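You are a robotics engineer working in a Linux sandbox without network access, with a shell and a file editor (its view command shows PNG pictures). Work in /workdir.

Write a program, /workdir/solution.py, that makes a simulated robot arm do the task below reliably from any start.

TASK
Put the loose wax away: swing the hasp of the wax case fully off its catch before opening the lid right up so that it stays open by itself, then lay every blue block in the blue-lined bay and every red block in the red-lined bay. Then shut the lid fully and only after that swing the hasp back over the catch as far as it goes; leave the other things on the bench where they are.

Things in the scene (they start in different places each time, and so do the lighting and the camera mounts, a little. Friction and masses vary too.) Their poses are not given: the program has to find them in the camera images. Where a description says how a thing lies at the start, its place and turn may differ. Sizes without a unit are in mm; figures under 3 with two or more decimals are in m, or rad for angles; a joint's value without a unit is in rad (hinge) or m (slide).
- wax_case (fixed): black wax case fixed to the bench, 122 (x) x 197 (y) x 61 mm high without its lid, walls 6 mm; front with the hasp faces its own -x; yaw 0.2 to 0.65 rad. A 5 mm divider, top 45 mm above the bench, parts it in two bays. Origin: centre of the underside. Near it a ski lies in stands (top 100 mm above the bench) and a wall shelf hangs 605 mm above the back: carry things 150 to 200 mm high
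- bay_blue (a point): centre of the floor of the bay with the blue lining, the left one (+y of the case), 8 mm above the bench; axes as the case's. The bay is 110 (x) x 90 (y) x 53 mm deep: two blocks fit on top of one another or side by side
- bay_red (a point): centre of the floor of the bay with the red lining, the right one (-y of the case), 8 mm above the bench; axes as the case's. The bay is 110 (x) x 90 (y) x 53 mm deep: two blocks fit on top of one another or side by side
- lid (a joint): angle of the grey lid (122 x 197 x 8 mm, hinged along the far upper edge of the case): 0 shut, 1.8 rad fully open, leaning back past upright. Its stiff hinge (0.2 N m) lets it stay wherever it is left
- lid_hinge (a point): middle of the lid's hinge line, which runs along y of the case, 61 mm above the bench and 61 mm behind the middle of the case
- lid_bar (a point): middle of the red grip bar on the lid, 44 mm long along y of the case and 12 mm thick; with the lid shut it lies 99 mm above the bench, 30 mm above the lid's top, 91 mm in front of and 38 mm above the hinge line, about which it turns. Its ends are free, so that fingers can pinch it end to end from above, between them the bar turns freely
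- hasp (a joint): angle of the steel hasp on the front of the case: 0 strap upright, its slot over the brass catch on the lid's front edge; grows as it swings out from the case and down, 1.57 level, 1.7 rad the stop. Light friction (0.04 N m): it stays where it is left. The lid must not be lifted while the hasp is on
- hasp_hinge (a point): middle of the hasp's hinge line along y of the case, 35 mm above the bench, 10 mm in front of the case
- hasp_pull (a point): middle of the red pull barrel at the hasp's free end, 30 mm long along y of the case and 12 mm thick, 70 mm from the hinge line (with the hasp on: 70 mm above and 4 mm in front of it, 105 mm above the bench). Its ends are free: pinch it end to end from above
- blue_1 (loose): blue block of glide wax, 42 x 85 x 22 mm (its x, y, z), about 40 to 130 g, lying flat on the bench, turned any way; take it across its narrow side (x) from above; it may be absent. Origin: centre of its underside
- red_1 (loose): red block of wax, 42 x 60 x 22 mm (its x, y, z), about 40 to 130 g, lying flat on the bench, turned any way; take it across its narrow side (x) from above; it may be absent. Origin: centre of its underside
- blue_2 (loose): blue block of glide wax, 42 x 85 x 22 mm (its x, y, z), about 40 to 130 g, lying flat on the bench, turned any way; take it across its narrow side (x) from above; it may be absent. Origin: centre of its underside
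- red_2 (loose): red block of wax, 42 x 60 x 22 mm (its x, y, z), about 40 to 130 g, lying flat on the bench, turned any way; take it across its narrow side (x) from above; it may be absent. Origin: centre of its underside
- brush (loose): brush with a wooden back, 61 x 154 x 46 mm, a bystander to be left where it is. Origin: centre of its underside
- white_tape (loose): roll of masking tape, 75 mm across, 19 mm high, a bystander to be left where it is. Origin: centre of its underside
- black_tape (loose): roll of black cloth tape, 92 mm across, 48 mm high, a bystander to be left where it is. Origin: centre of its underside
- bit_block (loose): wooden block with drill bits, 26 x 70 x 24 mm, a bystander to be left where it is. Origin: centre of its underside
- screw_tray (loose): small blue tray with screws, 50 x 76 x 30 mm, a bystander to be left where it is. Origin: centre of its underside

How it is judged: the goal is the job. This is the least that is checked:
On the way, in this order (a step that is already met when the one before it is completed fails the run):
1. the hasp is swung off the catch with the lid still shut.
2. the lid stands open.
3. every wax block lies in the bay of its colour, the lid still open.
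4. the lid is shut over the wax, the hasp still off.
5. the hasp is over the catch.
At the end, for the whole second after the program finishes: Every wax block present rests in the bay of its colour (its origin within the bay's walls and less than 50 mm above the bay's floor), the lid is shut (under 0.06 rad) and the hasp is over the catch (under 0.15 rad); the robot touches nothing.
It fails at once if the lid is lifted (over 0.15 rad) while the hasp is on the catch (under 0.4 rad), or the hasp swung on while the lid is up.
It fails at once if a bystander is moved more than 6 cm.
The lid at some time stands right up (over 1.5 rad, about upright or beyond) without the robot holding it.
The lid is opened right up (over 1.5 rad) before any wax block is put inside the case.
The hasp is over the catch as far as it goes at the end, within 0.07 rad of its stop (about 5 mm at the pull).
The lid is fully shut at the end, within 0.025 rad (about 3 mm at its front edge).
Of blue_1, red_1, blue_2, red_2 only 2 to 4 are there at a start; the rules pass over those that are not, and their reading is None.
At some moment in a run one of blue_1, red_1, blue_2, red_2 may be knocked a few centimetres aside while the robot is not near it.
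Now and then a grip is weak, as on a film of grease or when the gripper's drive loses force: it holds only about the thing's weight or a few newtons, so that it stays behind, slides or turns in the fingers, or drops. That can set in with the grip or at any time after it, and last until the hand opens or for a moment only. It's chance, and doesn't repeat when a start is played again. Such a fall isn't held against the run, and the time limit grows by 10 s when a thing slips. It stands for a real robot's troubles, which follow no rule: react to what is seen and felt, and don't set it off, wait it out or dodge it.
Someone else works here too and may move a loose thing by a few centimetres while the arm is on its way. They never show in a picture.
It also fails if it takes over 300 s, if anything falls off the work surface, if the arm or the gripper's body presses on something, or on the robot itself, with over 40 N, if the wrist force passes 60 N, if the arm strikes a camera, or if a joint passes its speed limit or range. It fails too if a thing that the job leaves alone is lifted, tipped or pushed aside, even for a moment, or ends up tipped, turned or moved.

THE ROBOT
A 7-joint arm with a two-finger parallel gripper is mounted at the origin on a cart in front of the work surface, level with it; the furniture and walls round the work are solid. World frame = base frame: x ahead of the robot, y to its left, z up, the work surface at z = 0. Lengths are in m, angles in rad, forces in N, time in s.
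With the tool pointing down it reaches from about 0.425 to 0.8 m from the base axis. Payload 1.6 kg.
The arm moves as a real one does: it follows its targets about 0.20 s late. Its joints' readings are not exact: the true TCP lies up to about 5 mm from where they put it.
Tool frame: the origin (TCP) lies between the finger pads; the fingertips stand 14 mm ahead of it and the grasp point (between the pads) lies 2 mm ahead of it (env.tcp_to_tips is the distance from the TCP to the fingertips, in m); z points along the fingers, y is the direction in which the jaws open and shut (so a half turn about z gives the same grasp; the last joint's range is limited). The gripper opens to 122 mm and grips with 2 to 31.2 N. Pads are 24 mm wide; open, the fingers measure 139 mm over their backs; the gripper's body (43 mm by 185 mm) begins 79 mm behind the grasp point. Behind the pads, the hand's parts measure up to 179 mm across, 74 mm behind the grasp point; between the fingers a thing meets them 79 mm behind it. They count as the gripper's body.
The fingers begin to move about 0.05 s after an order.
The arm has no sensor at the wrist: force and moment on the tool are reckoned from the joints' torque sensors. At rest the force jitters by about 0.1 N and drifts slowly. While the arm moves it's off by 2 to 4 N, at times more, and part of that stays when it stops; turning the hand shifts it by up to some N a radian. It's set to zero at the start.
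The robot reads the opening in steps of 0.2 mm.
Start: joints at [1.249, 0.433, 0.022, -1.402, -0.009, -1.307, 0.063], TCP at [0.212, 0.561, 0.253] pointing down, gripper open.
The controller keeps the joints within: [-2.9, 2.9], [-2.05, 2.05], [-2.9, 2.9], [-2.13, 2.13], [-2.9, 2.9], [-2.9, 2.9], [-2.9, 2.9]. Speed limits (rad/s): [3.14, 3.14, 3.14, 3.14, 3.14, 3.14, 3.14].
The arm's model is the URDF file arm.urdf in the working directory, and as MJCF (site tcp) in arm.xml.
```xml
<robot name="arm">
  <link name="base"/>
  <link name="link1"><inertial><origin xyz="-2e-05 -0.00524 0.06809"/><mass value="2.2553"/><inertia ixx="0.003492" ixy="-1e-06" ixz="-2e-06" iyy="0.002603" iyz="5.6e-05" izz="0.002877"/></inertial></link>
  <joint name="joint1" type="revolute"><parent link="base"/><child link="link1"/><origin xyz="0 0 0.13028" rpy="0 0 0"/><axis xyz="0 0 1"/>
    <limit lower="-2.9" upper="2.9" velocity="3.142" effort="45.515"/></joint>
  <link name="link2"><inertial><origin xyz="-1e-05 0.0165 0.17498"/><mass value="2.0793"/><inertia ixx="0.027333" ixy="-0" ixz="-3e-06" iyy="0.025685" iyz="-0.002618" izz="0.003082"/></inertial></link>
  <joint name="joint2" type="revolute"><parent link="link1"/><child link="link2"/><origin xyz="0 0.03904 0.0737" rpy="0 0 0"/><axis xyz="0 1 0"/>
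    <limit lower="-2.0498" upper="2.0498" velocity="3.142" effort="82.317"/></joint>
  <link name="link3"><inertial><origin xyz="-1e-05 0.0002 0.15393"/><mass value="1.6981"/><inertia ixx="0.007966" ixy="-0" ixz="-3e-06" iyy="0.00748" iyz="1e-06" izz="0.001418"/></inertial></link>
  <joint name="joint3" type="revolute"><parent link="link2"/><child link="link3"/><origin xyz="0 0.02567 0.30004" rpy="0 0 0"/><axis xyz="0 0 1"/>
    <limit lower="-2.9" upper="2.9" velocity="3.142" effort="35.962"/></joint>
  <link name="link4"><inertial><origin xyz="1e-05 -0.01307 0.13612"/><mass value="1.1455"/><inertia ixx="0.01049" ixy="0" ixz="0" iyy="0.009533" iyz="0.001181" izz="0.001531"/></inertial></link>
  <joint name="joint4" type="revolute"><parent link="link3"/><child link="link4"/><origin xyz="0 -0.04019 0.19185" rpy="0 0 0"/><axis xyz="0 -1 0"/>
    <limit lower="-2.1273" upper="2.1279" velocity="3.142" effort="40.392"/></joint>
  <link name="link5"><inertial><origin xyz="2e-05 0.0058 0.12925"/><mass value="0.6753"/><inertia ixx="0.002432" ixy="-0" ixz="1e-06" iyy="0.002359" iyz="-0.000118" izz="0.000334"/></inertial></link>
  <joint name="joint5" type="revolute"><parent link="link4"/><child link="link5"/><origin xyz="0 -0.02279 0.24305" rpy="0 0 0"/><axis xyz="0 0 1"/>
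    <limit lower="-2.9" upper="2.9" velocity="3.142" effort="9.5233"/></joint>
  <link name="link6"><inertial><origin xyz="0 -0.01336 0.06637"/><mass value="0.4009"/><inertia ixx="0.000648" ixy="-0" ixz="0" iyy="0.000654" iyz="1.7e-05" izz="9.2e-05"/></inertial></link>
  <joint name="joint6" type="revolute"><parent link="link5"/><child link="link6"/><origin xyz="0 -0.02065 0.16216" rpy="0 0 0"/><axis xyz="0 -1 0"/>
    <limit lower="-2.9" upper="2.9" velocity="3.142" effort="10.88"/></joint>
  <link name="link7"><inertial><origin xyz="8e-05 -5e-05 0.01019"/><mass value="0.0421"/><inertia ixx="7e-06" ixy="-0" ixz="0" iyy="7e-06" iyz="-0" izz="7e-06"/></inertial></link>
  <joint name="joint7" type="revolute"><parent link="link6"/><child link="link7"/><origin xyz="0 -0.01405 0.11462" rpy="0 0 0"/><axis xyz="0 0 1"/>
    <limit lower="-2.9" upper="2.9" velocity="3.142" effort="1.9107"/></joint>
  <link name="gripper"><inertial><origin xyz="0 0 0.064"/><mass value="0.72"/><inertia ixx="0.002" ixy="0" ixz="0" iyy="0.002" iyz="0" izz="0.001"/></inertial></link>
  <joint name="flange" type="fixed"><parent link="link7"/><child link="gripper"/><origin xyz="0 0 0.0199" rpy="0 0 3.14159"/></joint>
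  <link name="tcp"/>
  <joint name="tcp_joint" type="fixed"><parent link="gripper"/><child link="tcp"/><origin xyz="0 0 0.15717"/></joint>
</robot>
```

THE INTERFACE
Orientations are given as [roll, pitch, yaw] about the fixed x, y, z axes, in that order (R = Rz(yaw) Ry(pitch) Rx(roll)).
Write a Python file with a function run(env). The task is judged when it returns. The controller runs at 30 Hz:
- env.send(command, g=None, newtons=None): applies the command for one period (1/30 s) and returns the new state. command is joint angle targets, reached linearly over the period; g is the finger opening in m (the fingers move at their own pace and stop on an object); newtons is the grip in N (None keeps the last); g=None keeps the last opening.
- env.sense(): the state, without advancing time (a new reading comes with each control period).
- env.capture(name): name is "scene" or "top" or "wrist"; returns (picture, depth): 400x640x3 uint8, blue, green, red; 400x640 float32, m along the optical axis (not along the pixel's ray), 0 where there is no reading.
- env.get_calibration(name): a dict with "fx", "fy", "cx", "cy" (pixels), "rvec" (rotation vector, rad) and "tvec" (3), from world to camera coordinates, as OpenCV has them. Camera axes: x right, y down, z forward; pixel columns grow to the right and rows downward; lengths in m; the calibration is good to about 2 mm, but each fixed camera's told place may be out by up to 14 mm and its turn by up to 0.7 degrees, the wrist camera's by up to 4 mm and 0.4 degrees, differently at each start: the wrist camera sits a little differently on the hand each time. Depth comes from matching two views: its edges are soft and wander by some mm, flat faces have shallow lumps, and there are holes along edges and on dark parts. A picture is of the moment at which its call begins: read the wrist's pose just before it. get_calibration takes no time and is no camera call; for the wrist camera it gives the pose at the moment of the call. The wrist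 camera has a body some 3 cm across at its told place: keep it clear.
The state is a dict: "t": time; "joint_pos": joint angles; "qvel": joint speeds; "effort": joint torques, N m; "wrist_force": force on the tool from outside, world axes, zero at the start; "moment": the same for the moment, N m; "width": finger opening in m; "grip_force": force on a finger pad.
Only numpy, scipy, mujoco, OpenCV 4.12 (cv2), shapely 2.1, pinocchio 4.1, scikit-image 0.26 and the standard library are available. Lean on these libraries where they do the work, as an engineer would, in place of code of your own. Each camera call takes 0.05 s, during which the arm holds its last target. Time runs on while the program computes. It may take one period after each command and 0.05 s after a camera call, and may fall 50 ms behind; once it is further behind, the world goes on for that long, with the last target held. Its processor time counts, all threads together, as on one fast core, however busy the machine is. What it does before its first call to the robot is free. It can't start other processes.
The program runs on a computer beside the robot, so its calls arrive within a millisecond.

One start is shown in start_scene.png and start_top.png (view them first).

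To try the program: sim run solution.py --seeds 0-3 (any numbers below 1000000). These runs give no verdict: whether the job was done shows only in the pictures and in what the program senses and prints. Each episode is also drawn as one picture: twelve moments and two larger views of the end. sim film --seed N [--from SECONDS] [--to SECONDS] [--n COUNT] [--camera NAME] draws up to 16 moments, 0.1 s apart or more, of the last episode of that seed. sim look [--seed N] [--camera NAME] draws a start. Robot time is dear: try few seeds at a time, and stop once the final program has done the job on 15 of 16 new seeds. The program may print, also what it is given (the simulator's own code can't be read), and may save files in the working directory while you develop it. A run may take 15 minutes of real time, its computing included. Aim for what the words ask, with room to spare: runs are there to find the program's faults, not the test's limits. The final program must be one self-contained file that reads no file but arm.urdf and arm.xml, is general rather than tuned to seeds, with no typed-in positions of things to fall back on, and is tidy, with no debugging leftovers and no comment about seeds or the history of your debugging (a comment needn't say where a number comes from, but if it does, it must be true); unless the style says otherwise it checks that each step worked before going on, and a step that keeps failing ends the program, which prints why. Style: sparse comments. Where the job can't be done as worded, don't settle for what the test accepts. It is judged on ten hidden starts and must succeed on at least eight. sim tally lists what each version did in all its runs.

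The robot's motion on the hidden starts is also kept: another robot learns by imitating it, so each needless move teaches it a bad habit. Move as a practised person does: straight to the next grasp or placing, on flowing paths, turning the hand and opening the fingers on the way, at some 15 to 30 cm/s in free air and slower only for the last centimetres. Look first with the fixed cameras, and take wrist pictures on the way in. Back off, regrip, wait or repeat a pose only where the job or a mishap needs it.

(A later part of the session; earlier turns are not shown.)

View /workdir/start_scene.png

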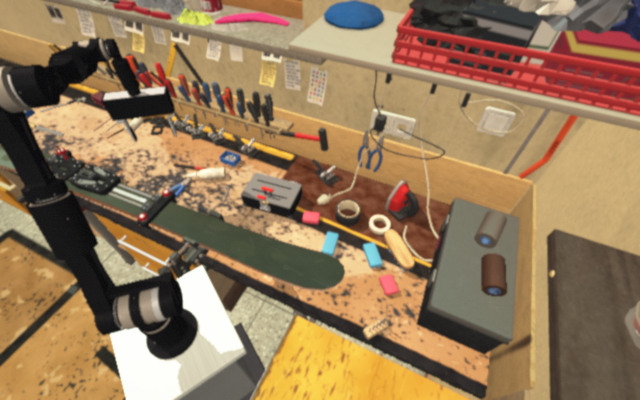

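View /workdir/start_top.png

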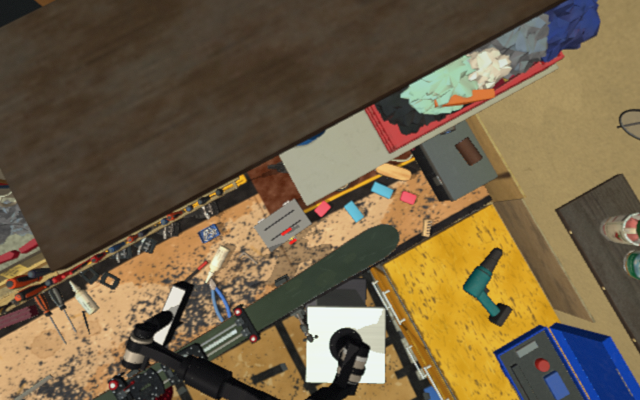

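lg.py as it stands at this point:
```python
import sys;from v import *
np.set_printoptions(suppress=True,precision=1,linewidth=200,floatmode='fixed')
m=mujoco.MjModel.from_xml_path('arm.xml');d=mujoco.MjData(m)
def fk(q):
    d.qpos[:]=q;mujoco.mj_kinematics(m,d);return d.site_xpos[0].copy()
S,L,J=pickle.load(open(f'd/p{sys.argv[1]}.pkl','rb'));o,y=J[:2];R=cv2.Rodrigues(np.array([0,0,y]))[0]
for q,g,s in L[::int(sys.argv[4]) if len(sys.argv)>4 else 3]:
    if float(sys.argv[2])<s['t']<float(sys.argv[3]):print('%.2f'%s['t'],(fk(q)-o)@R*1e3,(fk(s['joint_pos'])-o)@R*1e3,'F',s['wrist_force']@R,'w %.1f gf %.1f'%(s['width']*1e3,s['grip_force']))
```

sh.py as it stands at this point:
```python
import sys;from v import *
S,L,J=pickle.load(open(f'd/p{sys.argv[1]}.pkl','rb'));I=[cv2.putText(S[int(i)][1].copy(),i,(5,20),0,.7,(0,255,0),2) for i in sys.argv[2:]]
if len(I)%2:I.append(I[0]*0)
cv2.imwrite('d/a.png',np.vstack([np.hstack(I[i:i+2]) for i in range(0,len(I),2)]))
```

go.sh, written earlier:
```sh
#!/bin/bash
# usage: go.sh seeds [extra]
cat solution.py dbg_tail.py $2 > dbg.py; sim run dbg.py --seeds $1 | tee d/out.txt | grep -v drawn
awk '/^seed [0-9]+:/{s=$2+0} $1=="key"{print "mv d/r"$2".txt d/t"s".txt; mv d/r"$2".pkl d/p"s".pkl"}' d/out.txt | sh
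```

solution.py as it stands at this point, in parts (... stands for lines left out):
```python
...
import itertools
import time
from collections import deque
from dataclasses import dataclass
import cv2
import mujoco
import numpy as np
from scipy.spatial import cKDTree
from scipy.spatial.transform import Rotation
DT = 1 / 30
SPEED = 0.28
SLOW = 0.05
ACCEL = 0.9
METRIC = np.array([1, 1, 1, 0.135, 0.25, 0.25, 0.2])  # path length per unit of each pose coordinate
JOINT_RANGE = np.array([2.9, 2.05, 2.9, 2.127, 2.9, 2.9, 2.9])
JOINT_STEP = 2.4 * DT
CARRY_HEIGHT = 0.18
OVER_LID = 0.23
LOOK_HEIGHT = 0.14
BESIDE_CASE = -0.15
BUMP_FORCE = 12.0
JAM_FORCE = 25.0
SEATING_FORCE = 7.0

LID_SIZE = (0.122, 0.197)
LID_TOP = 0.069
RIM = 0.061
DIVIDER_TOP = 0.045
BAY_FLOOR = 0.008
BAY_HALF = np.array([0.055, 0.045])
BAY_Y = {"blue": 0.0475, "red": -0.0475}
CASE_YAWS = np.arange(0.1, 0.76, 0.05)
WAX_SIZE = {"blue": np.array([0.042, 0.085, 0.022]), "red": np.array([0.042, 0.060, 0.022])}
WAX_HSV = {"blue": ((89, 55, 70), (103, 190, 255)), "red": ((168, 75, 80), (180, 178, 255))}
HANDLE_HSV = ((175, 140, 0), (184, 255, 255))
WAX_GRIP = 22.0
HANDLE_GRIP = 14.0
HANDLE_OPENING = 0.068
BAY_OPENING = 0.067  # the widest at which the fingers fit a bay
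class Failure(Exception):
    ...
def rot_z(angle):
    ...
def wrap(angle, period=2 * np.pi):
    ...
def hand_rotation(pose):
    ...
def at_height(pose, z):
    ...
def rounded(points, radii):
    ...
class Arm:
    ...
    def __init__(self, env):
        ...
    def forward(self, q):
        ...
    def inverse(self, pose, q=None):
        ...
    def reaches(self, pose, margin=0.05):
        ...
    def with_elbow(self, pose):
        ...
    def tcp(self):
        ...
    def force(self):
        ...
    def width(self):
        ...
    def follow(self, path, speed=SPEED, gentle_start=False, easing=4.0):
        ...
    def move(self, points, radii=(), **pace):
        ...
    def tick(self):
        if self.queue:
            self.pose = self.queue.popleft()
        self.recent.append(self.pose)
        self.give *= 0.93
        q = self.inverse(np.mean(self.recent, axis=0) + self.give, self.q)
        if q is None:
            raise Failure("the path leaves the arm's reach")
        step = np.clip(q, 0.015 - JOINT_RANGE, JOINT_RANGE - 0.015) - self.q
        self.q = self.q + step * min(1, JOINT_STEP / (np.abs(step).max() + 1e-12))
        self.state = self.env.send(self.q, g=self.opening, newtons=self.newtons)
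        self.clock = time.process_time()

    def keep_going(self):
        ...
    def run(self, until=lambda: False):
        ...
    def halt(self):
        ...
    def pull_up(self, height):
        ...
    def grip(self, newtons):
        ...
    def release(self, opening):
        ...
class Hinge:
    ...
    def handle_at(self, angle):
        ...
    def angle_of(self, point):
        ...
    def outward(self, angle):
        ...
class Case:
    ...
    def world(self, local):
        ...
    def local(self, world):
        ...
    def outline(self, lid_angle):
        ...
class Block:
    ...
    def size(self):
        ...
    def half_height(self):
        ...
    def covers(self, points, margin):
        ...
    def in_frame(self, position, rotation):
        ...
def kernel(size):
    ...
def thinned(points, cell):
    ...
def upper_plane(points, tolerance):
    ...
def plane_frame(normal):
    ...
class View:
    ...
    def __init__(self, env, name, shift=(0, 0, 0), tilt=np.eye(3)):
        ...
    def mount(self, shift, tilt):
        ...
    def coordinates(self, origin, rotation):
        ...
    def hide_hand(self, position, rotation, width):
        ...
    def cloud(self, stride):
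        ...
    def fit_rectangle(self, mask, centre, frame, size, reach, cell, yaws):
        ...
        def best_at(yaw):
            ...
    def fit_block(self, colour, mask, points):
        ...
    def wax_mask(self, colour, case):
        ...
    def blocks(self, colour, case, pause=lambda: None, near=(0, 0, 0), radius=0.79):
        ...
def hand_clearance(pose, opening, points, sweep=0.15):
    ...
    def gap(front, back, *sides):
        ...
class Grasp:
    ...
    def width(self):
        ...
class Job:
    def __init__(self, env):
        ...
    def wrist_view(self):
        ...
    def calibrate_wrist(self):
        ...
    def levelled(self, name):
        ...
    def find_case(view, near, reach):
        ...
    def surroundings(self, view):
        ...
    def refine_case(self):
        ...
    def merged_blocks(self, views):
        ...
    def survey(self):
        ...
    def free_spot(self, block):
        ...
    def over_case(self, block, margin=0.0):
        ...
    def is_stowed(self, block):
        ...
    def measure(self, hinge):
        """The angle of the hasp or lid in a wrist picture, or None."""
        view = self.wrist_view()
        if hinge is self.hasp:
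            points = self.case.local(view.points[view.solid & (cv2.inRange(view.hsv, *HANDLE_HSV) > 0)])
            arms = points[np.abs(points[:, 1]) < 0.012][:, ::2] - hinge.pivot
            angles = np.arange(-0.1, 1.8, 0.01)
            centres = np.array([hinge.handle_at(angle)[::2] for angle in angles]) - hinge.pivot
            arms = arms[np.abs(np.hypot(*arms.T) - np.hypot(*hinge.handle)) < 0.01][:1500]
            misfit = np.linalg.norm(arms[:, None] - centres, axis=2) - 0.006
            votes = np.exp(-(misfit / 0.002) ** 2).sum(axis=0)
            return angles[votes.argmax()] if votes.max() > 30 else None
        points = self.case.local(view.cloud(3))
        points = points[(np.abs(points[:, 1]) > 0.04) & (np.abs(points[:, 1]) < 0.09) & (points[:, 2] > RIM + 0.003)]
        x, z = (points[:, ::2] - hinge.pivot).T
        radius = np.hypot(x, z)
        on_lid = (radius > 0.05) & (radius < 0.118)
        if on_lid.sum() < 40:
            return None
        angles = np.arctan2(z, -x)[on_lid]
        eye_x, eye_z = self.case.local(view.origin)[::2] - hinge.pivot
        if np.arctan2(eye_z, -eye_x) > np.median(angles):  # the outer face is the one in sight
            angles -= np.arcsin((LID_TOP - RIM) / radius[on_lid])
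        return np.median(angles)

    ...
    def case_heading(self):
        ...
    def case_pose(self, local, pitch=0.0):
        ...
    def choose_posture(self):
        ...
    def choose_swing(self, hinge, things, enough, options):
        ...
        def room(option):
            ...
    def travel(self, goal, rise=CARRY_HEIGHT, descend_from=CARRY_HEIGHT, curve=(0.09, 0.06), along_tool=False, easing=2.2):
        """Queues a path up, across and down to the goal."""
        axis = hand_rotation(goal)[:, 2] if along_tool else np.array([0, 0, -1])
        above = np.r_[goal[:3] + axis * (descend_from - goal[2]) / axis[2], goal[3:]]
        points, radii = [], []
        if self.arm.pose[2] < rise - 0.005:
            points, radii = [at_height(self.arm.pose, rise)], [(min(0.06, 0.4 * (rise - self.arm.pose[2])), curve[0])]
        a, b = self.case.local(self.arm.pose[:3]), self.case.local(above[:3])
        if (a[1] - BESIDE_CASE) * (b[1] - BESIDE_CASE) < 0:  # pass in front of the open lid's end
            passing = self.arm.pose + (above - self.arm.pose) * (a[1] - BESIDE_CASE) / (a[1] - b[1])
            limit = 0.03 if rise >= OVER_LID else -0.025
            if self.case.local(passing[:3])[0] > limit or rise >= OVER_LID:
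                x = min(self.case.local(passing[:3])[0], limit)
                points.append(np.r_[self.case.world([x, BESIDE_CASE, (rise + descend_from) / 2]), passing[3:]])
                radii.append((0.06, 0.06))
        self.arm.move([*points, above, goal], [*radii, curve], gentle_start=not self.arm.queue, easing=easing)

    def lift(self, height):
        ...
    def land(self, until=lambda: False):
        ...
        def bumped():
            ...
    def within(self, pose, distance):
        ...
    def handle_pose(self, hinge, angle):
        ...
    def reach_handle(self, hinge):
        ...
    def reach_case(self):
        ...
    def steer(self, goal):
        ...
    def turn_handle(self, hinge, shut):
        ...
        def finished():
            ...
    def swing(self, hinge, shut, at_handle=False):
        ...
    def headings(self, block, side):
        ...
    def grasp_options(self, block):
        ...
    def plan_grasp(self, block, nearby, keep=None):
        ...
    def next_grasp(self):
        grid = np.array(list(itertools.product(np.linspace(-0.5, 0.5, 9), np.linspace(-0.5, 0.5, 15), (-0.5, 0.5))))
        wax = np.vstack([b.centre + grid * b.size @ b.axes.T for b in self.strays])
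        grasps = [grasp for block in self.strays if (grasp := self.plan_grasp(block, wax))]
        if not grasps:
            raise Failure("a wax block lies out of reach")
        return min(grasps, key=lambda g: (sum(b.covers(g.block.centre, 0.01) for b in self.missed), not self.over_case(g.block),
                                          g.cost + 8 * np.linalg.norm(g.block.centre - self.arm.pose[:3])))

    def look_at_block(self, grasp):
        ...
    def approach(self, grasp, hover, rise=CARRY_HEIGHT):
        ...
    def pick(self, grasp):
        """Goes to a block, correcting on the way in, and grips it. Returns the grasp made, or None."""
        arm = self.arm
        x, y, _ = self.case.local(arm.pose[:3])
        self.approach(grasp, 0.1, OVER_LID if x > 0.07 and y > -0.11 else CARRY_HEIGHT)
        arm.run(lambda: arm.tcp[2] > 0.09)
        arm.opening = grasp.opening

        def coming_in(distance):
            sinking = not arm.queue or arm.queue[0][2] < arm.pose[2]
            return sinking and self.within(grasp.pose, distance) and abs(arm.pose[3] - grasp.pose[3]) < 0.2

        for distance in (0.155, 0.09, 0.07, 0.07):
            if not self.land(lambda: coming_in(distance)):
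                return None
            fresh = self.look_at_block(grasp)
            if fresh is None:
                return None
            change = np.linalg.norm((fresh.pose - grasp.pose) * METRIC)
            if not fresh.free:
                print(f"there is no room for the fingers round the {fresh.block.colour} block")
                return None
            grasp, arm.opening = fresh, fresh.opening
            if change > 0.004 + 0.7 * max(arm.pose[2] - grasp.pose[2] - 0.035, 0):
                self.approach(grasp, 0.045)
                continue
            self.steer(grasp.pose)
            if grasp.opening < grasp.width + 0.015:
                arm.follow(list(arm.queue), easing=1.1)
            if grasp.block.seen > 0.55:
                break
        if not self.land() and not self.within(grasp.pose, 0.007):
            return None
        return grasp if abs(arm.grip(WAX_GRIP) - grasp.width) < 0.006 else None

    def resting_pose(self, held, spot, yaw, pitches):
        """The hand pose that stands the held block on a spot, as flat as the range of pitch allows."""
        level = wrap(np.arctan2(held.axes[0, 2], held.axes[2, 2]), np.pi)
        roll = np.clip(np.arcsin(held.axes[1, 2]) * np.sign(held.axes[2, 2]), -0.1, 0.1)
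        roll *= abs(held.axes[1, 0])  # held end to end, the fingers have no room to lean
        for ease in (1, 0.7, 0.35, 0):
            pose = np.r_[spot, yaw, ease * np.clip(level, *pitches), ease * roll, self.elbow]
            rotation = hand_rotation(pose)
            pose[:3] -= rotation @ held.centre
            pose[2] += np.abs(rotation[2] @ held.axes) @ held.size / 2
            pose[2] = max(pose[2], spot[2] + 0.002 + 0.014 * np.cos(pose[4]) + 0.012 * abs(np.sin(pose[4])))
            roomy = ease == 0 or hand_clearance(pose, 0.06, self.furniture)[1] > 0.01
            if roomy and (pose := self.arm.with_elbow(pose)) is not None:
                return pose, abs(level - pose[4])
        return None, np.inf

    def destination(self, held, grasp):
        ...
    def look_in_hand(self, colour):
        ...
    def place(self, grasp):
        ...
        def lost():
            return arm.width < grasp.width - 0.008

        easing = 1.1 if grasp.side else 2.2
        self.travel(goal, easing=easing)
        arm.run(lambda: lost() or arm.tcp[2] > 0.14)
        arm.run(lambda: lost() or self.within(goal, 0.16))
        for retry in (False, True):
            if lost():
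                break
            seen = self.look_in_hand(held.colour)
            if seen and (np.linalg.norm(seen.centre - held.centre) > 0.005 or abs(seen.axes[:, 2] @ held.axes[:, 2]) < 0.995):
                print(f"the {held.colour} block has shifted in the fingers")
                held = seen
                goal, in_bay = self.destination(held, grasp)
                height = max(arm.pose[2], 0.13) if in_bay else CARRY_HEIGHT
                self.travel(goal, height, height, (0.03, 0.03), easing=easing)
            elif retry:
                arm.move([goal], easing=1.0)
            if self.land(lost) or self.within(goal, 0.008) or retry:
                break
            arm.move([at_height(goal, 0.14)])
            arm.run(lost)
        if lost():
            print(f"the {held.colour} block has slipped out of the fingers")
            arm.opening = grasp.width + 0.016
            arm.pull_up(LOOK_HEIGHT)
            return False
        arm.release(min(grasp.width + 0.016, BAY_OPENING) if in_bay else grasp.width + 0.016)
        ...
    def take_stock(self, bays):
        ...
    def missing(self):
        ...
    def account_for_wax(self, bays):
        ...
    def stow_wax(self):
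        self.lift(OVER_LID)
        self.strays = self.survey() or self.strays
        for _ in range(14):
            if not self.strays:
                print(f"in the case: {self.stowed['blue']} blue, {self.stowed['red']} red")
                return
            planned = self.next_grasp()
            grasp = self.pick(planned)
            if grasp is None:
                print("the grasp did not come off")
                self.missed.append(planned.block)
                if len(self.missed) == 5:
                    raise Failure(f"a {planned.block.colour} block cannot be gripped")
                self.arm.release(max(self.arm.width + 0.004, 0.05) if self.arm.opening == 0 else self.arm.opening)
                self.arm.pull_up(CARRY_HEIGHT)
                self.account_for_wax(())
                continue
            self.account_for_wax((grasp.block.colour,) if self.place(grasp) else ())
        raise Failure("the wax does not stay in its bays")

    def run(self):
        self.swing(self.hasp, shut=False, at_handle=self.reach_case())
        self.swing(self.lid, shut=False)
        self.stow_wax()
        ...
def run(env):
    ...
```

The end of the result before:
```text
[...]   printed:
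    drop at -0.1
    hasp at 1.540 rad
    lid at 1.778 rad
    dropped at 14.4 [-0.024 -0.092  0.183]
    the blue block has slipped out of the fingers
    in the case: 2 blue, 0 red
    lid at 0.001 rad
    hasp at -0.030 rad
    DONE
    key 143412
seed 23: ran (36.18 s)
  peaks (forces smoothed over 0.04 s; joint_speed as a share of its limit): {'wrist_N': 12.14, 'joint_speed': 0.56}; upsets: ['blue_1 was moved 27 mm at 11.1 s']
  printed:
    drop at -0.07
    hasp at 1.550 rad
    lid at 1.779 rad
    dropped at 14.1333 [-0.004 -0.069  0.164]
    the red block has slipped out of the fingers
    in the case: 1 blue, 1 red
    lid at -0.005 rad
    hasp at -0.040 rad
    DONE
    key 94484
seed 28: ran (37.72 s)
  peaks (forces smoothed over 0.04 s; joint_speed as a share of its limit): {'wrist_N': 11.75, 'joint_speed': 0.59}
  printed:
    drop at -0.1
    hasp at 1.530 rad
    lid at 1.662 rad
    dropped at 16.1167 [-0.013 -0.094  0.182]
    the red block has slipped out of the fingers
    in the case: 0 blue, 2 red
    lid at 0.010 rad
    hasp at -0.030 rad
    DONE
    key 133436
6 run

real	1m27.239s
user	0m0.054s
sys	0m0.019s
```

```bash
cd /workdir; cut -c1-230 d/t30.txt; python lg.py 30 3.3 5.3 3; echo; python lg.py 30 33.4 35 3; echo; python lg.py 30 22 24.5 4; python sh.py 30 4 14 15 19
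```

View /workdir/d/a.png

```text
2.25-2.33 #3 refine_case Case(origin=array([ 0.47 ,  0.321, -0.001]), yaw=np.float64(0.4632000000000001)) {'blue': 2, 'red': 0} elbow 0.6000000000000001 [ 0.002 -0.     0.001]
5.03-5.12 #4 measure 1.3699999999999992
7.75-7.83 #5 measure 1.5499999999999992
11.73-11.82 #6 measure 1.7986581542003932
12.02-12.05 #8 next_grasp G(B(blue [ 0.573 -0.075  0.011] yaw -2.63 n [0. 0. 1.] seen 0.74) [ 0.573 -0.075  0.018  0.509  0.     0.     0.6  ] op 0.072 side 0 cost 0.9 True)
14.72-14.87 #9 look_at_block G(B(blue [ 0.572 -0.073  0.01 ] yaw -2.61 n [0. 0. 1.] seen 0.76) [ 0.572 -0.073  0.017  0.528  0.     0.     0.6  ] op 0.072 side 0 cost 1.0 True)
19.03-19.12 #10 look_in_hand None
16.10-19.72 #10 place False
19.72-20.00 #13 take_stock {'blue': 0, 'red': 0} [B(blue [ 0.535 -0.22   0.011] yaw 2.12 n [0. 0. 1.] seen 0.74), B(blue [0.511 0.313 0.05 ] yaw 1.99 n [ 0.294 -0.671  0.681] seen 0.72)] {}
20.00-20.07 #13 next_grasp G(B(blue [0.511 0.313 0.05 ] yaw 1.99 n [ 0.294 -0.671  0.681] seen 0.72) [0.501 0.337 0.078 1.985 0.199 0.199 0.6  ] op 0.072 side 0 cost 29.7 False)
21.23-21.58 #14 look_at_block G(B(blue [0.511 0.313 0.043] yaw 1.98 n [ 0.234 -0.474  0.849] seen 0.59) [ 0.513  0.31   0.049  3.548  0.137 -0.356  1.1  ] op 0.093 side 1 cost 16.8 True)
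22.55-22.83 #17 take_stock {'blue': 0, 'red': 0} [B(blue [ 0.536 -0.22   0.011] yaw 2.12 n [0. 0. 1.] seen 0.75), B(blue [0.511 0.315 0.045] yaw 1.95 n [ 0.249 -0.479  0.842] seen 0.47)] {}
22.83-23.00 #17 next_grasp G(B(blue [ 0.536 -0.22   0.011] yaw 2.12 n [0. 0. 1.] seen 0.75) [ 0.536 -0.22   0.018  2.117  0.     0.     0.6  ] op 0.072 side 0 cost 0.9 True)
25.47-25.58 #18 look_at_block G(B(blue [ 0.529 -0.219  0.01 ] yaw 2.10 n [0. 0. 1.] seen 0.74) [ 0.529 -0.219  0.017  2.099  0.     0.     0.6  ] op 0.072 side 0 cost 1.2 True)
29.85-29.93 #19 look_in_hand B(blue [ 0.    -0.001  0.007] yaw 0.01 n [-0.005 -0.    -1.   ] seen 1.00)
26.88-31.17 #19 place True
31.17-31.45 #22 take_stock {'blue': 1, 'red': 0} [] {'blue': array([0.001, 0.047, 0.019])}
32.75-33.00 #25 take_stock {'blue': 1, 'red': 0} [B(blue [0.512 0.31  0.041] yaw 1.98 n [ 0.231 -0.479  0.847] seen 0.73)] {'blue': array([-0.001,  0.044,  0.019])}
33.00-33.17 #25 next_grasp G(B(blue [0.512 0.31  0.041] yaw 1.98 n [ 0.231 -0.479  0.847] seen 0.73) [ 0.513  0.307  0.047  1.991 -0.561  0.216  0.6  ] op 0.072 side 0 cost 29.4 False)
34.33-34.72 #26 look_at_block G(B(blue [0.511 0.312 0.042] yaw 1.98 n [ 0.238 -0.481  0.844] seen 0.66) [ 0.513  0.309  0.048  1.993 -0.566  0.22   0.6  ] op 0.072 side 0 cost 29.5 False)
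3.33 [-75.0   0.0 106.0] [-74.8  -0.0 106.2] F [-0.7 -1.2  0.8] w 34.0 gf 0.0
3.43 [-75.0   0.0 106.0] [-74.8   0.5 106.2] F [ 0.5 -2.2  0.8] w 29.9 gf 14.0
3.53 [-77.0  -0.0 105.9] [-74.8   0.4 106.2] F [ 0.1 -2.1  1.1] w 29.9 gf 14.0
3.63 [-83.7  -0.0 105.0] [-74.9   0.4 106.2] F [ 0.5 -2.0  2.8] w 29.9 gf 14.0
3.73 [-94.6  -0.0 102.4] [-75.8   0.4 106.0] F [ 1.5 -1.3  6.8] w 29.9 gf 14.0
3.83 [-106.9   -0.0   97.6] [-82.7   0.4 104.8] F [ 0.4 -1.4 11.4] w 29.9 gf 14.0
3.93 [-118.1   -0.0   90.3] [-96.0   0.4 100.5] F [-0.2 -1.3  6.2] w 29.9 gf 14.0
4.03 [-127.4   -0.0   80.3] [-106.3    0.4   95.2] F [ 1.2 -1.5  3.0] w 29.9 gf 14.0
4.13 [-134.3    0.0   68.3] [-115.4    0.4   88.5] F [ 2.3 -0.7  1.7] w 29.9 gf 14.0
4.23 [-138.9    0.0   55.3] [-124.8    0.4   78.7] F [ 2.1 -2.2  2.4] w 29.9 gf 14.0
4.33 [-140.8    0.0   44.1] [-132.3    0.4   66.8] F [ 2.6 -1.4  2.5] w 29.9 gf 14.0
4.43 [-141.1    0.0   36.7] [-137.0    0.4   54.8] F [ 0.6 -1.6  2.3] w 29.9 gf 14.0
4.53 [-141.0    0.0   34.1] [-139.1    0.4   44.9] F [ 2.4 -2.4  3.4] w 29.9 gf 14.0
4.63 [-140.8   -0.0   34.0] [-139.8    0.3   38.4] F [ 3.8 -1.2  3.1] w 29.9 gf 14.0
4.73 [-140.4   -0.0   33.9] [-139.9    0.3   35.5] F [ 4.0 -1.1  3.5] w 29.9 gf 14.0
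4.83 [-139.3    0.3   35.9] [-144.9   -0.2   34.2] F [-0.7 -2.1 -1.6] w 34.2 gf 0.0
4.93 [-139.4    0.3   35.8] [-142.8   -0.9   34.3] F [-1.5 -2.1  1.5] w 51.1 gf 0.0
5.03 [-139.5    0.3   35.8] [-144.4    0.6   34.4] F [-0.2 -1.7 -0.6] w 65.3 gf 0.0
5.18 [-139.6    0.3   36.7] [-142.0    0.8   35.0] F [-0.7 -2.4 -0.5] w 67.9 gf 0.0
5.28 [-139.6    0.3   42.4] [-141.1    0.8   35.3] F [-1.1 -2.1 -0.5] w 68.1 gf 0.0

33.43 [  2.3  -4.2 179.0] [ -0.7  -1.0 171.2] F [ 0.4 -1.4 -0.9] w 86.0 gf 0.0
33.53 [  6.2 -11.4 180.1] [ -2.3  -2.4 175.4] F [-1.0 -1.4 -1.0] w 73.9 gf 0.0
33.63 [ 11.7 -21.6 180.8] [  1.1  -2.9 181.7] F [-2.2 -1.5 -2.0] w 72.2 gf 0.0
33.73 [ 17.7 -32.7 181.0] [  6.3  -5.0 183.9] F [-2.3  0.3 -0.4] w 72.0 gf 0.0
33.83 [ 23.7 -43.8 181.0] [ 12.0 -16.5 184.6] F [-1.8 -0.2 -0.6] w 72.0 gf 0.0
33.93 [ 29.7 -54.8 181.0] [ 17.9 -25.9 184.8] F [-3.2 -0.4 -0.8] w 72.0 gf 0.0
34.03 [ 35.7 -65.9 181.0] [ 24.1 -37.1 184.7] F [-1.4 -0.1  0.1] w 72.0 gf 0.0
34.13 [ 41.7 -77.0 181.0] [ 30.3 -48.0 184.5] F [-2.0  0.3  1.2] w 72.0 gf 0.0
34.23 [ 47.5 -87.5 180.3] [ 36.4 -59.2 184.3] F [-1.7  0.4 -0.0] w 72.0 gf 0.0
34.33 [ 52.4 -95.8 176.8] [ 42.8 -72.8 183.3] F [-1.5  0.1  0.6] w 72.0 gf 0.0
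34.48 [ 55.5 -99.8 168.7] [ 44.6 -85.2 182.1] F [-7.1  2.4  3.0] w 72.0 gf 2.5
34.58 [ 55.8 -97.5 155.2] [ 44.7 -82.5 182.7] F [-13.5  -0.1  10.7] w 72.0 gf 7.4
34.68 [ 53.7 -90.4 139.8] [ 45.1 -79.6 182.7] F [-21.9   0.7  30.0] w 71.8 gf 14.1
34.78 [ 50.9 -82.4 128.6] [ 45.4 -77.0 182.1] F [-26.5   0.6  42.7] w 71.6 gf 18.2
34.88 [ 49.1 -77.5 141.3] [ 45.2 -75.6 180.0] F [-31.4  -3.6  55.5] w 71.6 gf 21.7

22.12 [ 38.1  26.6 180.8] [ 31.2  30.1 167.0] F [-8.7  2.4 -1.1] w 92.9 gf 3.8
22.25 [ 38.1  26.6 181.0] [ 31.9  28.4 170.7] F [-6.4  1.6 -3.3] w 92.9 gf 2.2
22.38 [ 38.1  26.6 181.0] [ 32.7  27.4 173.6] F [-7.0  2.5 -3.4] w 93.0 gf 2.0
22.52 [ 38.1  26.6 181.0] [ 33.1  27.0 175.0] F [-7.9  1.1 -4.2] w 93.0 gf 2.1
22.80 [ 38.1  26.6 181.0] [ 33.2  27.0 175.4] F [-7.8  1.0 -4.4] w 93.0 gf 2.0
22.93 [ 38.1  26.6 181.0] [ 33.2  27.0 175.4] F [-7.6  1.0 -3.9] w 93.0 gf 2.0
23.07 [ 37.7  25.7 181.0] [ 33.6  26.9 175.4] F [-7.1  1.1 -3.2] w 92.2 gf 1.6
23.20 [ 34.4  17.7 181.0] [ 39.8  24.9 179.2] F [-2.7  1.2 -1.5] w 75.1 gf 0.0
23.33 [ 27.3   0.1 181.0] [ 39.0  21.5 182.7] F [-1.7  0.2 -0.1] w 72.2 gf 0.0
23.47 [ 14.9 -30.2 181.0] [ 31.8   7.5 182.2] F [-1.3  2.3 -0.6] w 72.0 gf 0.0
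23.60 [  0.9 -64.5 181.0] [ 22.0 -17.8 182.6] F [-2.5  2.9 -1.1] w 72.0 gf 0.0
23.73 [-13.1 -98.8 181.0] [  9.6 -50.3 183.3] F [-1.4  2.2 -0.9] w 72.0 gf 0.0
23.87 [ -27.2 -133.1  181.0] [ -4.0 -84.2 183.7] F [-1.0  1.9  0.4] w 72.0 gf 0.0
24.00 [ -41.2 -167.4  181.0] [ -17.9 -118.6  183.9] F [-1.3  1.7  0.3] w 72.0 gf 0.0
24.13 [ -55.2 -201.7  181.0] [ -32.0 -153.0  184.1] F [-0.6  2.9  0.4] w 72.0 gf 0.0
24.27 [ -69.2 -236.0  181.0] [ -46.0 -187.4  184.2] F [-2.1  1.4 -1.2] w 72.0 gf 0.0
24.40 [ -83.2 -270.3  181.0] [ -60.1 -221.8  184.4] F [-1.0  1.1  0.3] w 72.0 gf 0.0
```

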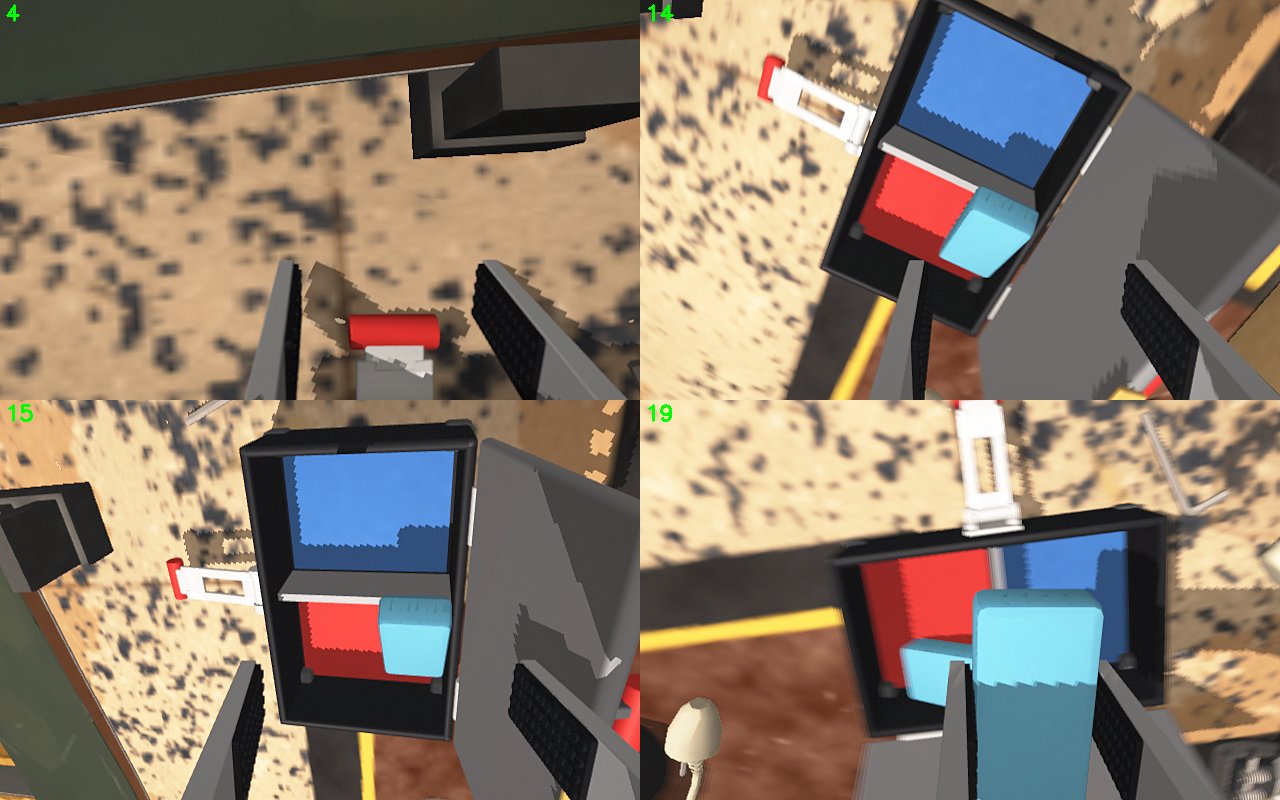

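```bash
cd /workdir; python - <<'E'
exec(open('ed.py').read())
B("            arms = points[np.abs","        points = self.case.local(view.cloud(3))",'''            rays = points - self.case.local(view.origin)
            points = points + 0.005 * rays / np.linalg.norm(rays, axis=1, keepdims=True)  # from surface to axis
            on_arc = np.abs(np.hypot(*(points[:, ::2] - hinge.pivot).T) - np.hypot(*hinge.handle)) < 0.009
            pull = points[on_arc & (np.abs(points[:, 1]) < 0.012) & (points[:, 0] < hinge.pivot[0] + 0.012)]
            return hinge.angle_of(np.median(pull, axis=0)) if len(pull) > 40 else None
''')
R('''        if self.queue:
            self.pose = self.queue.popleft()
''','''        if self.queue and np.linalg.norm(self.force) > STOP_FORCE and self.force @ (self.queue[0][:3] - self.pose[:3]) < 0:
            self.halt()
        if self.queue:
            self.pose = self.queue.popleft()
''')
R("SEATING_FORCE = 7.0","STOP_FORCE = 32.0\nSEATING_FORCE = 7.0")
R('''        axis = hand_rotation(goal)[:, 2] if''','''        ends = self.case.local(np.array([self.arm.pose[:3], goal[:3]]))
        if ends[:, 1].min() > BESIDE_CASE and abs(goal[3] - self.arm.pose[3]) > 0.7:  # turning beside the open lid
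            rise = descend_from = OVER_LID - 0.015
        axis = hand_rotation(goal)[:, 2] if''')
R("    def resting_pose",'''    def drag_clear(self, grasp):
        """Looks closely at a boxed-in block and, if need be, draws it into the open with shut fingertips."""
        arm = self.arm
        by_case = self.over_case(grasp.block, 0.06)
        bearing = np.arctan2(grasp.block.centre[1], grasp.block.centre[0])

        def touching(block):
            yaws = [self.case_heading] if by_case else bearing + np.arange(-2.4, 2.5, 0.3)
            reach_to_top = np.min(block.size / 2 / (np.abs(block.axes[2]) + 1e-6))
            poses = [arm.with_elbow(np.r_[block.centre + [0, 0, reach_to_top + 0.014], yaw, 0, 0, self.elbow]) for yaw in yaws]
            return max(((min(0.02, hand_clearance(pose, 0, self.furniture)[1]), pose) for pose in poses if pose is not None),
                       key=lambda option: option[0] - 0.001 * abs(option[1][3] - arm.pose[3]), default=(0, None))

        room, pose = touching(grasp.block)
        if room <= 0:
            return
        self.travel(at_height(pose, LOOK_HEIGHT))
        arm.run(lambda: arm.tcp[2] > 0.09)
        arm.opening = 0.08
        grasp = self.look_at_block(grasp) if self.land() else None
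        if grasp is None or grasp.free:
            return
        block = grasp.block
        room, pose = touching(block)
        if room <= 0:
            return
        print(f"drawing the {block.colour} block into the open")
        side = np.sign(self.case.local(block.centre)[1])
        target = self.case.world([-0.008, side * BAY_Y["blue"], 0]) if self.over_case(block) else self.free_spot(block)
        pull = (target - block.centre) * [1, 1, 0]
        arm.opening = 0.0
        arm.move([at_height(pose, LOOK_HEIGHT), at_height(pose, pose[2] + 0.012)], [(0.02, 0.02)])
        if not self.land():
            return
        rest = arm.force[2]
        arm.move([at_height(pose, pose[2] - 0.006)], speed=0.025)
        arm.run(lambda: arm.force[2] - rest > 4)
        arm.halt()
        arm.move([arm.pose + np.r_[pull * min(1, 0.045 / np.linalg.norm(pull)), 0, 0, 0, 0]], speed=SLOW)

        def jammed():
            arm.give[2] += 5e-5 * (arm.force[2] - rest - SEATING_FORCE)
            return np.linalg.norm(arm.force) > JAM_FORCE

        arm.run(jammed)
        arm.halt()

    def resting_pose''')
B("            planned = self.next_grasp()",'        raise Failure("the wax does not stay','''            planned = self.next_grasp()
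            grasp = self.pick(planned) if planned.free else planned
            if grasp and grasp.free:
                self.account_for_wax((grasp.block.colour,) if self.place(grasp) else ())
                continue
            self.missed.append(planned.block)
            if len(self.missed) == 6:
                raise Failure(f"a {planned.block.colour} block cannot be gripped")
            if grasp:
                print(f"there is no room for the fingers round the {grasp.block.colour} block")
                self.drag_clear(grasp)
            else:
                print(f"the grasp of the {planned.block.colour} block did not come off")
                self.arm.release(self.arm.opening or max(self.arm.width + 0.004, 0.05))
            self.arm.pull_up(LOOK_HEIGHT)
            self.arm.release(HANDLE_OPENING)
            self.account_for_wax(())
''')
R('''                print(f"there is no room for the fingers round the {fresh.block.colour} block")
                return None
''','''                arm.pull_up(LOOK_HEIGHT)
                return fresh
''')
R('''"""Goes to a block, correcting on the way in, and grips it. Returns the grasp made, or None."""''','''"""Goes to a block, correcting on the way in, and grips it.

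        Returns the grasp made, one that is not free if the block is boxed in, or None after a miss.
        """''')
R("(sum(b.covers(g.block.centre, 0.01) for b in self.missed), not self.over_case(g.block),","(sum(b.covers(g.block.centre, 0.01) for b in self.missed) // 2,\n                                          not self.over_case(g.block),")
R("for _ in range(14):","for _ in range(18):")
W()
E
time ./go.sh 30,19,31 inj.py; sed -n '8,22p' d/t30.txt | cut -c1-230
```

```text
seed 30: ran (57.35 s, 0.05 s of it while the program computed)
  peaks (forces smoothed over 0.04 s; joint_speed as a share of its limit): {'wrist_N': 14.23, 'joint_speed': 0.56}
  printed:
    drop at -0.07
    hasp at 1.518 rad
    lid at 1.800 rad
    the blue block has slipped out of the fingers
    dropped at 19.3167 [-0.022 -0.065  0.184]
    the blue block has slipped out of the fingers
    there is no room for the fingers round the blue block
    drawing the blue block into the open
    there is no room for the fingers round the blue block
    drawing the blue block into the open
    there is no room for the fingers round the blue block
    drawing the blue block into the open
    there is no room for the fingers round the blue block
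    drawing the blue block into the open
    there is no room for the fingers round the blue block
    drawing the blue block into the open
    STOPPED a blue block cannot be gripped
    key 117805
seed 19: ran (40.58 s, 0.06 s of it while the program computed)
  peaks (forces smoothed over 0.04 s; joint_speed as a share of its limit): {'wrist_N': 11.13, 'joint_speed': 0.58}; upsets: ['red_1 knocked at 13.6 s']
  printed:
    drop at -0.13
    hasp at 1.511 rad
    lid at 1.659 rad
    dropped at 14.15 [-0.022 -0.125  0.182]
    the blue block has slipped out of the fingers
    in the case: 1 blue, 1 red
    lid at 0.010 rad
    hasp at -0.032 rad
    DONE
    key 148972
seed 31: ran (61.48 s, 0.06 s of it while the program computed)
  peaks (forces smoothed over 0.04 s; joint_speed as a share of its limit): {'wrist_N': 25.72, 'joint_speed': 0.51}; upsets: ['blue_1 was moved 18 mm at 11.0 s', 'red_2 knocked at 45.9 s']
  printed:
    drop at -0.1
    hasp at 1.538 rad
    lid at 1.659 rad
    dropped at 14.8167 [-0.03  -0.1    0.183]
    the blue block has slipped out of the fingers
    there is no room for the fingers round the blue block
    drawing the blue block into the open
    there is no room for the fingers round the blue block
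    drawing the blue block into the open
    there is no room for the fingers round the blue block
    drawing the blue block into the open
    there is no room for the fingers round the red block
    drawing the red block into the open
    there is no room for the fingers round the blue block
    drawing the blue block into the open
    STOPPED a blue block cannot be gripped
    key 125009
3 run
15.00-15.03 #11 next_grasp G(B(blue [ 0.568 -0.07   0.01 ] yaw -2.61 n [0. 0. 1.] seen 0.77) [ 0.568 -0.07   0.017  0.528  0.     0.     0.6  ] op 0.072 side 0 cost 0.9 True)
15.03-15.15 #12 look_at_block G(B(blue [ 0.568 -0.07   0.01 ] yaw -2.61 n [0. 0. 1.] seen 0.77) [ 0.568 -0.07   0.017  0.528  0.     0.     0.6  ] op 0.072 side 0 cost 0.9 True)
19.65-19.73 #13 look_in_hand None
16.75-20.50 #13 place False
20.50-20.78 #16 take_stock {'blue': 0, 'red': 0} [B(blue [ 0.536 -0.221  0.011] yaw 2.12 n [0. 0. 1.] seen 0.75), B(blue [0.525 0.278 0.051] yaw 0.00 n [-0.487  0.873  0.   ] seen 0.66)] {}
20.78-20.92 #16 next_grasp G(B(blue [0.525 0.278 0.051] yaw 0.00 n [-0.487  0.873  0.   ] seen 0.66) [ 0.525  0.278  0.09   2.08  -0.55   0.     0.6  ] op 0.050 side 0 cost 27.7 False)
22.38-22.60 #17 look_at_block G(B(blue [0.529 0.272 0.05 ] yaw 0.00 n [-0.437  0.899  0.   ] seen 0.56) [ 0.529  0.272  0.088  2.023 -0.55   0.     0.6  ] op 0.050 side 0 cost 27.3 False)
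26.47-26.75 #20 take_stock {'blue': 0, 'red': 0} [B(blue [ 0.535 -0.22   0.011] yaw 2.12 n [0. 0. 1.] seen 0.75), B(blue [0.495 0.252 0.052] yaw -2.60 n [-0.534  0.845 -0.019] seen 0.55)] {}
26.75-26.82 #20 next_grasp G(B(blue [0.495 0.252 0.052] yaw -2.60 n [-0.534  0.845 -0.019] seen 0.55) [ 0.504  0.259  0.065  2.117 -0.515  0.54   0.6  ] op 0.115 side 1 cost 38.0 False)
27.98-28.13 #21 look_at_block G(B(blue [0.495 0.252 0.053] yaw -2.60 n [-0.518  0.856 -0.006] seen 0.54) [ 0.505  0.258  0.066  2.11  -0.54   0.537  0.6  ] op 0.115 side 1 cost 41.6 False)
31.57-31.85 #24 take_stock {'blue': 0, 'red': 0} [B(blue [ 0.536 -0.22   0.011] yaw 2.12 n [0. 0. 1.] seen 0.76), B(blue [0.491 0.253 0.028] yaw 0.41 n [-0.403  0.915  0.   ] seen 0.57)] {}
31.85-31.98 #24 next_grasp G(B(blue [0.491 0.253 0.028] yaw 0.41 n [-0.403  0.915  0.   ] seen 0.57) [ 0.491  0.253  0.045  1.985 -0.3   -0.2    0.6  ] op 0.103 side 1 cost 29.4 False)
33.15-33.40 #25 look_at_block G(B(blue [0.491 0.252 0.028] yaw 0.41 n [-0.403  0.915  0.   ] seen 0.59) [ 0.491  0.252  0.045  1.985 -0.3   -0.2    0.6  ] op 0.103 side 1 cost 29.6 False)
37.17-37.45 #28 take_stock {'blue': 0, 'red': 0} [B(blue [ 0.536 -0.22   0.011] yaw 2.10 n [0. 0. 1.] seen 0.77), B(blue [0.486 0.274 0.028] yaw 0.41 n [-0.403  0.915  0.   ] seen 0.59)] {}
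37.45-37.58 #28 next_grasp G(B(blue [0.486 0.274 0.028] yaw 0.41 n [-0.403  0.915  0.   ] seen 0.59) [ 0.486  0.274  0.045  1.985 -0.55  -0.2    0.6  ] op 0.103 side 1 cost 32.5 False)

real	1m19.506s
user	0m0.049s
sys	0m0.026s
```

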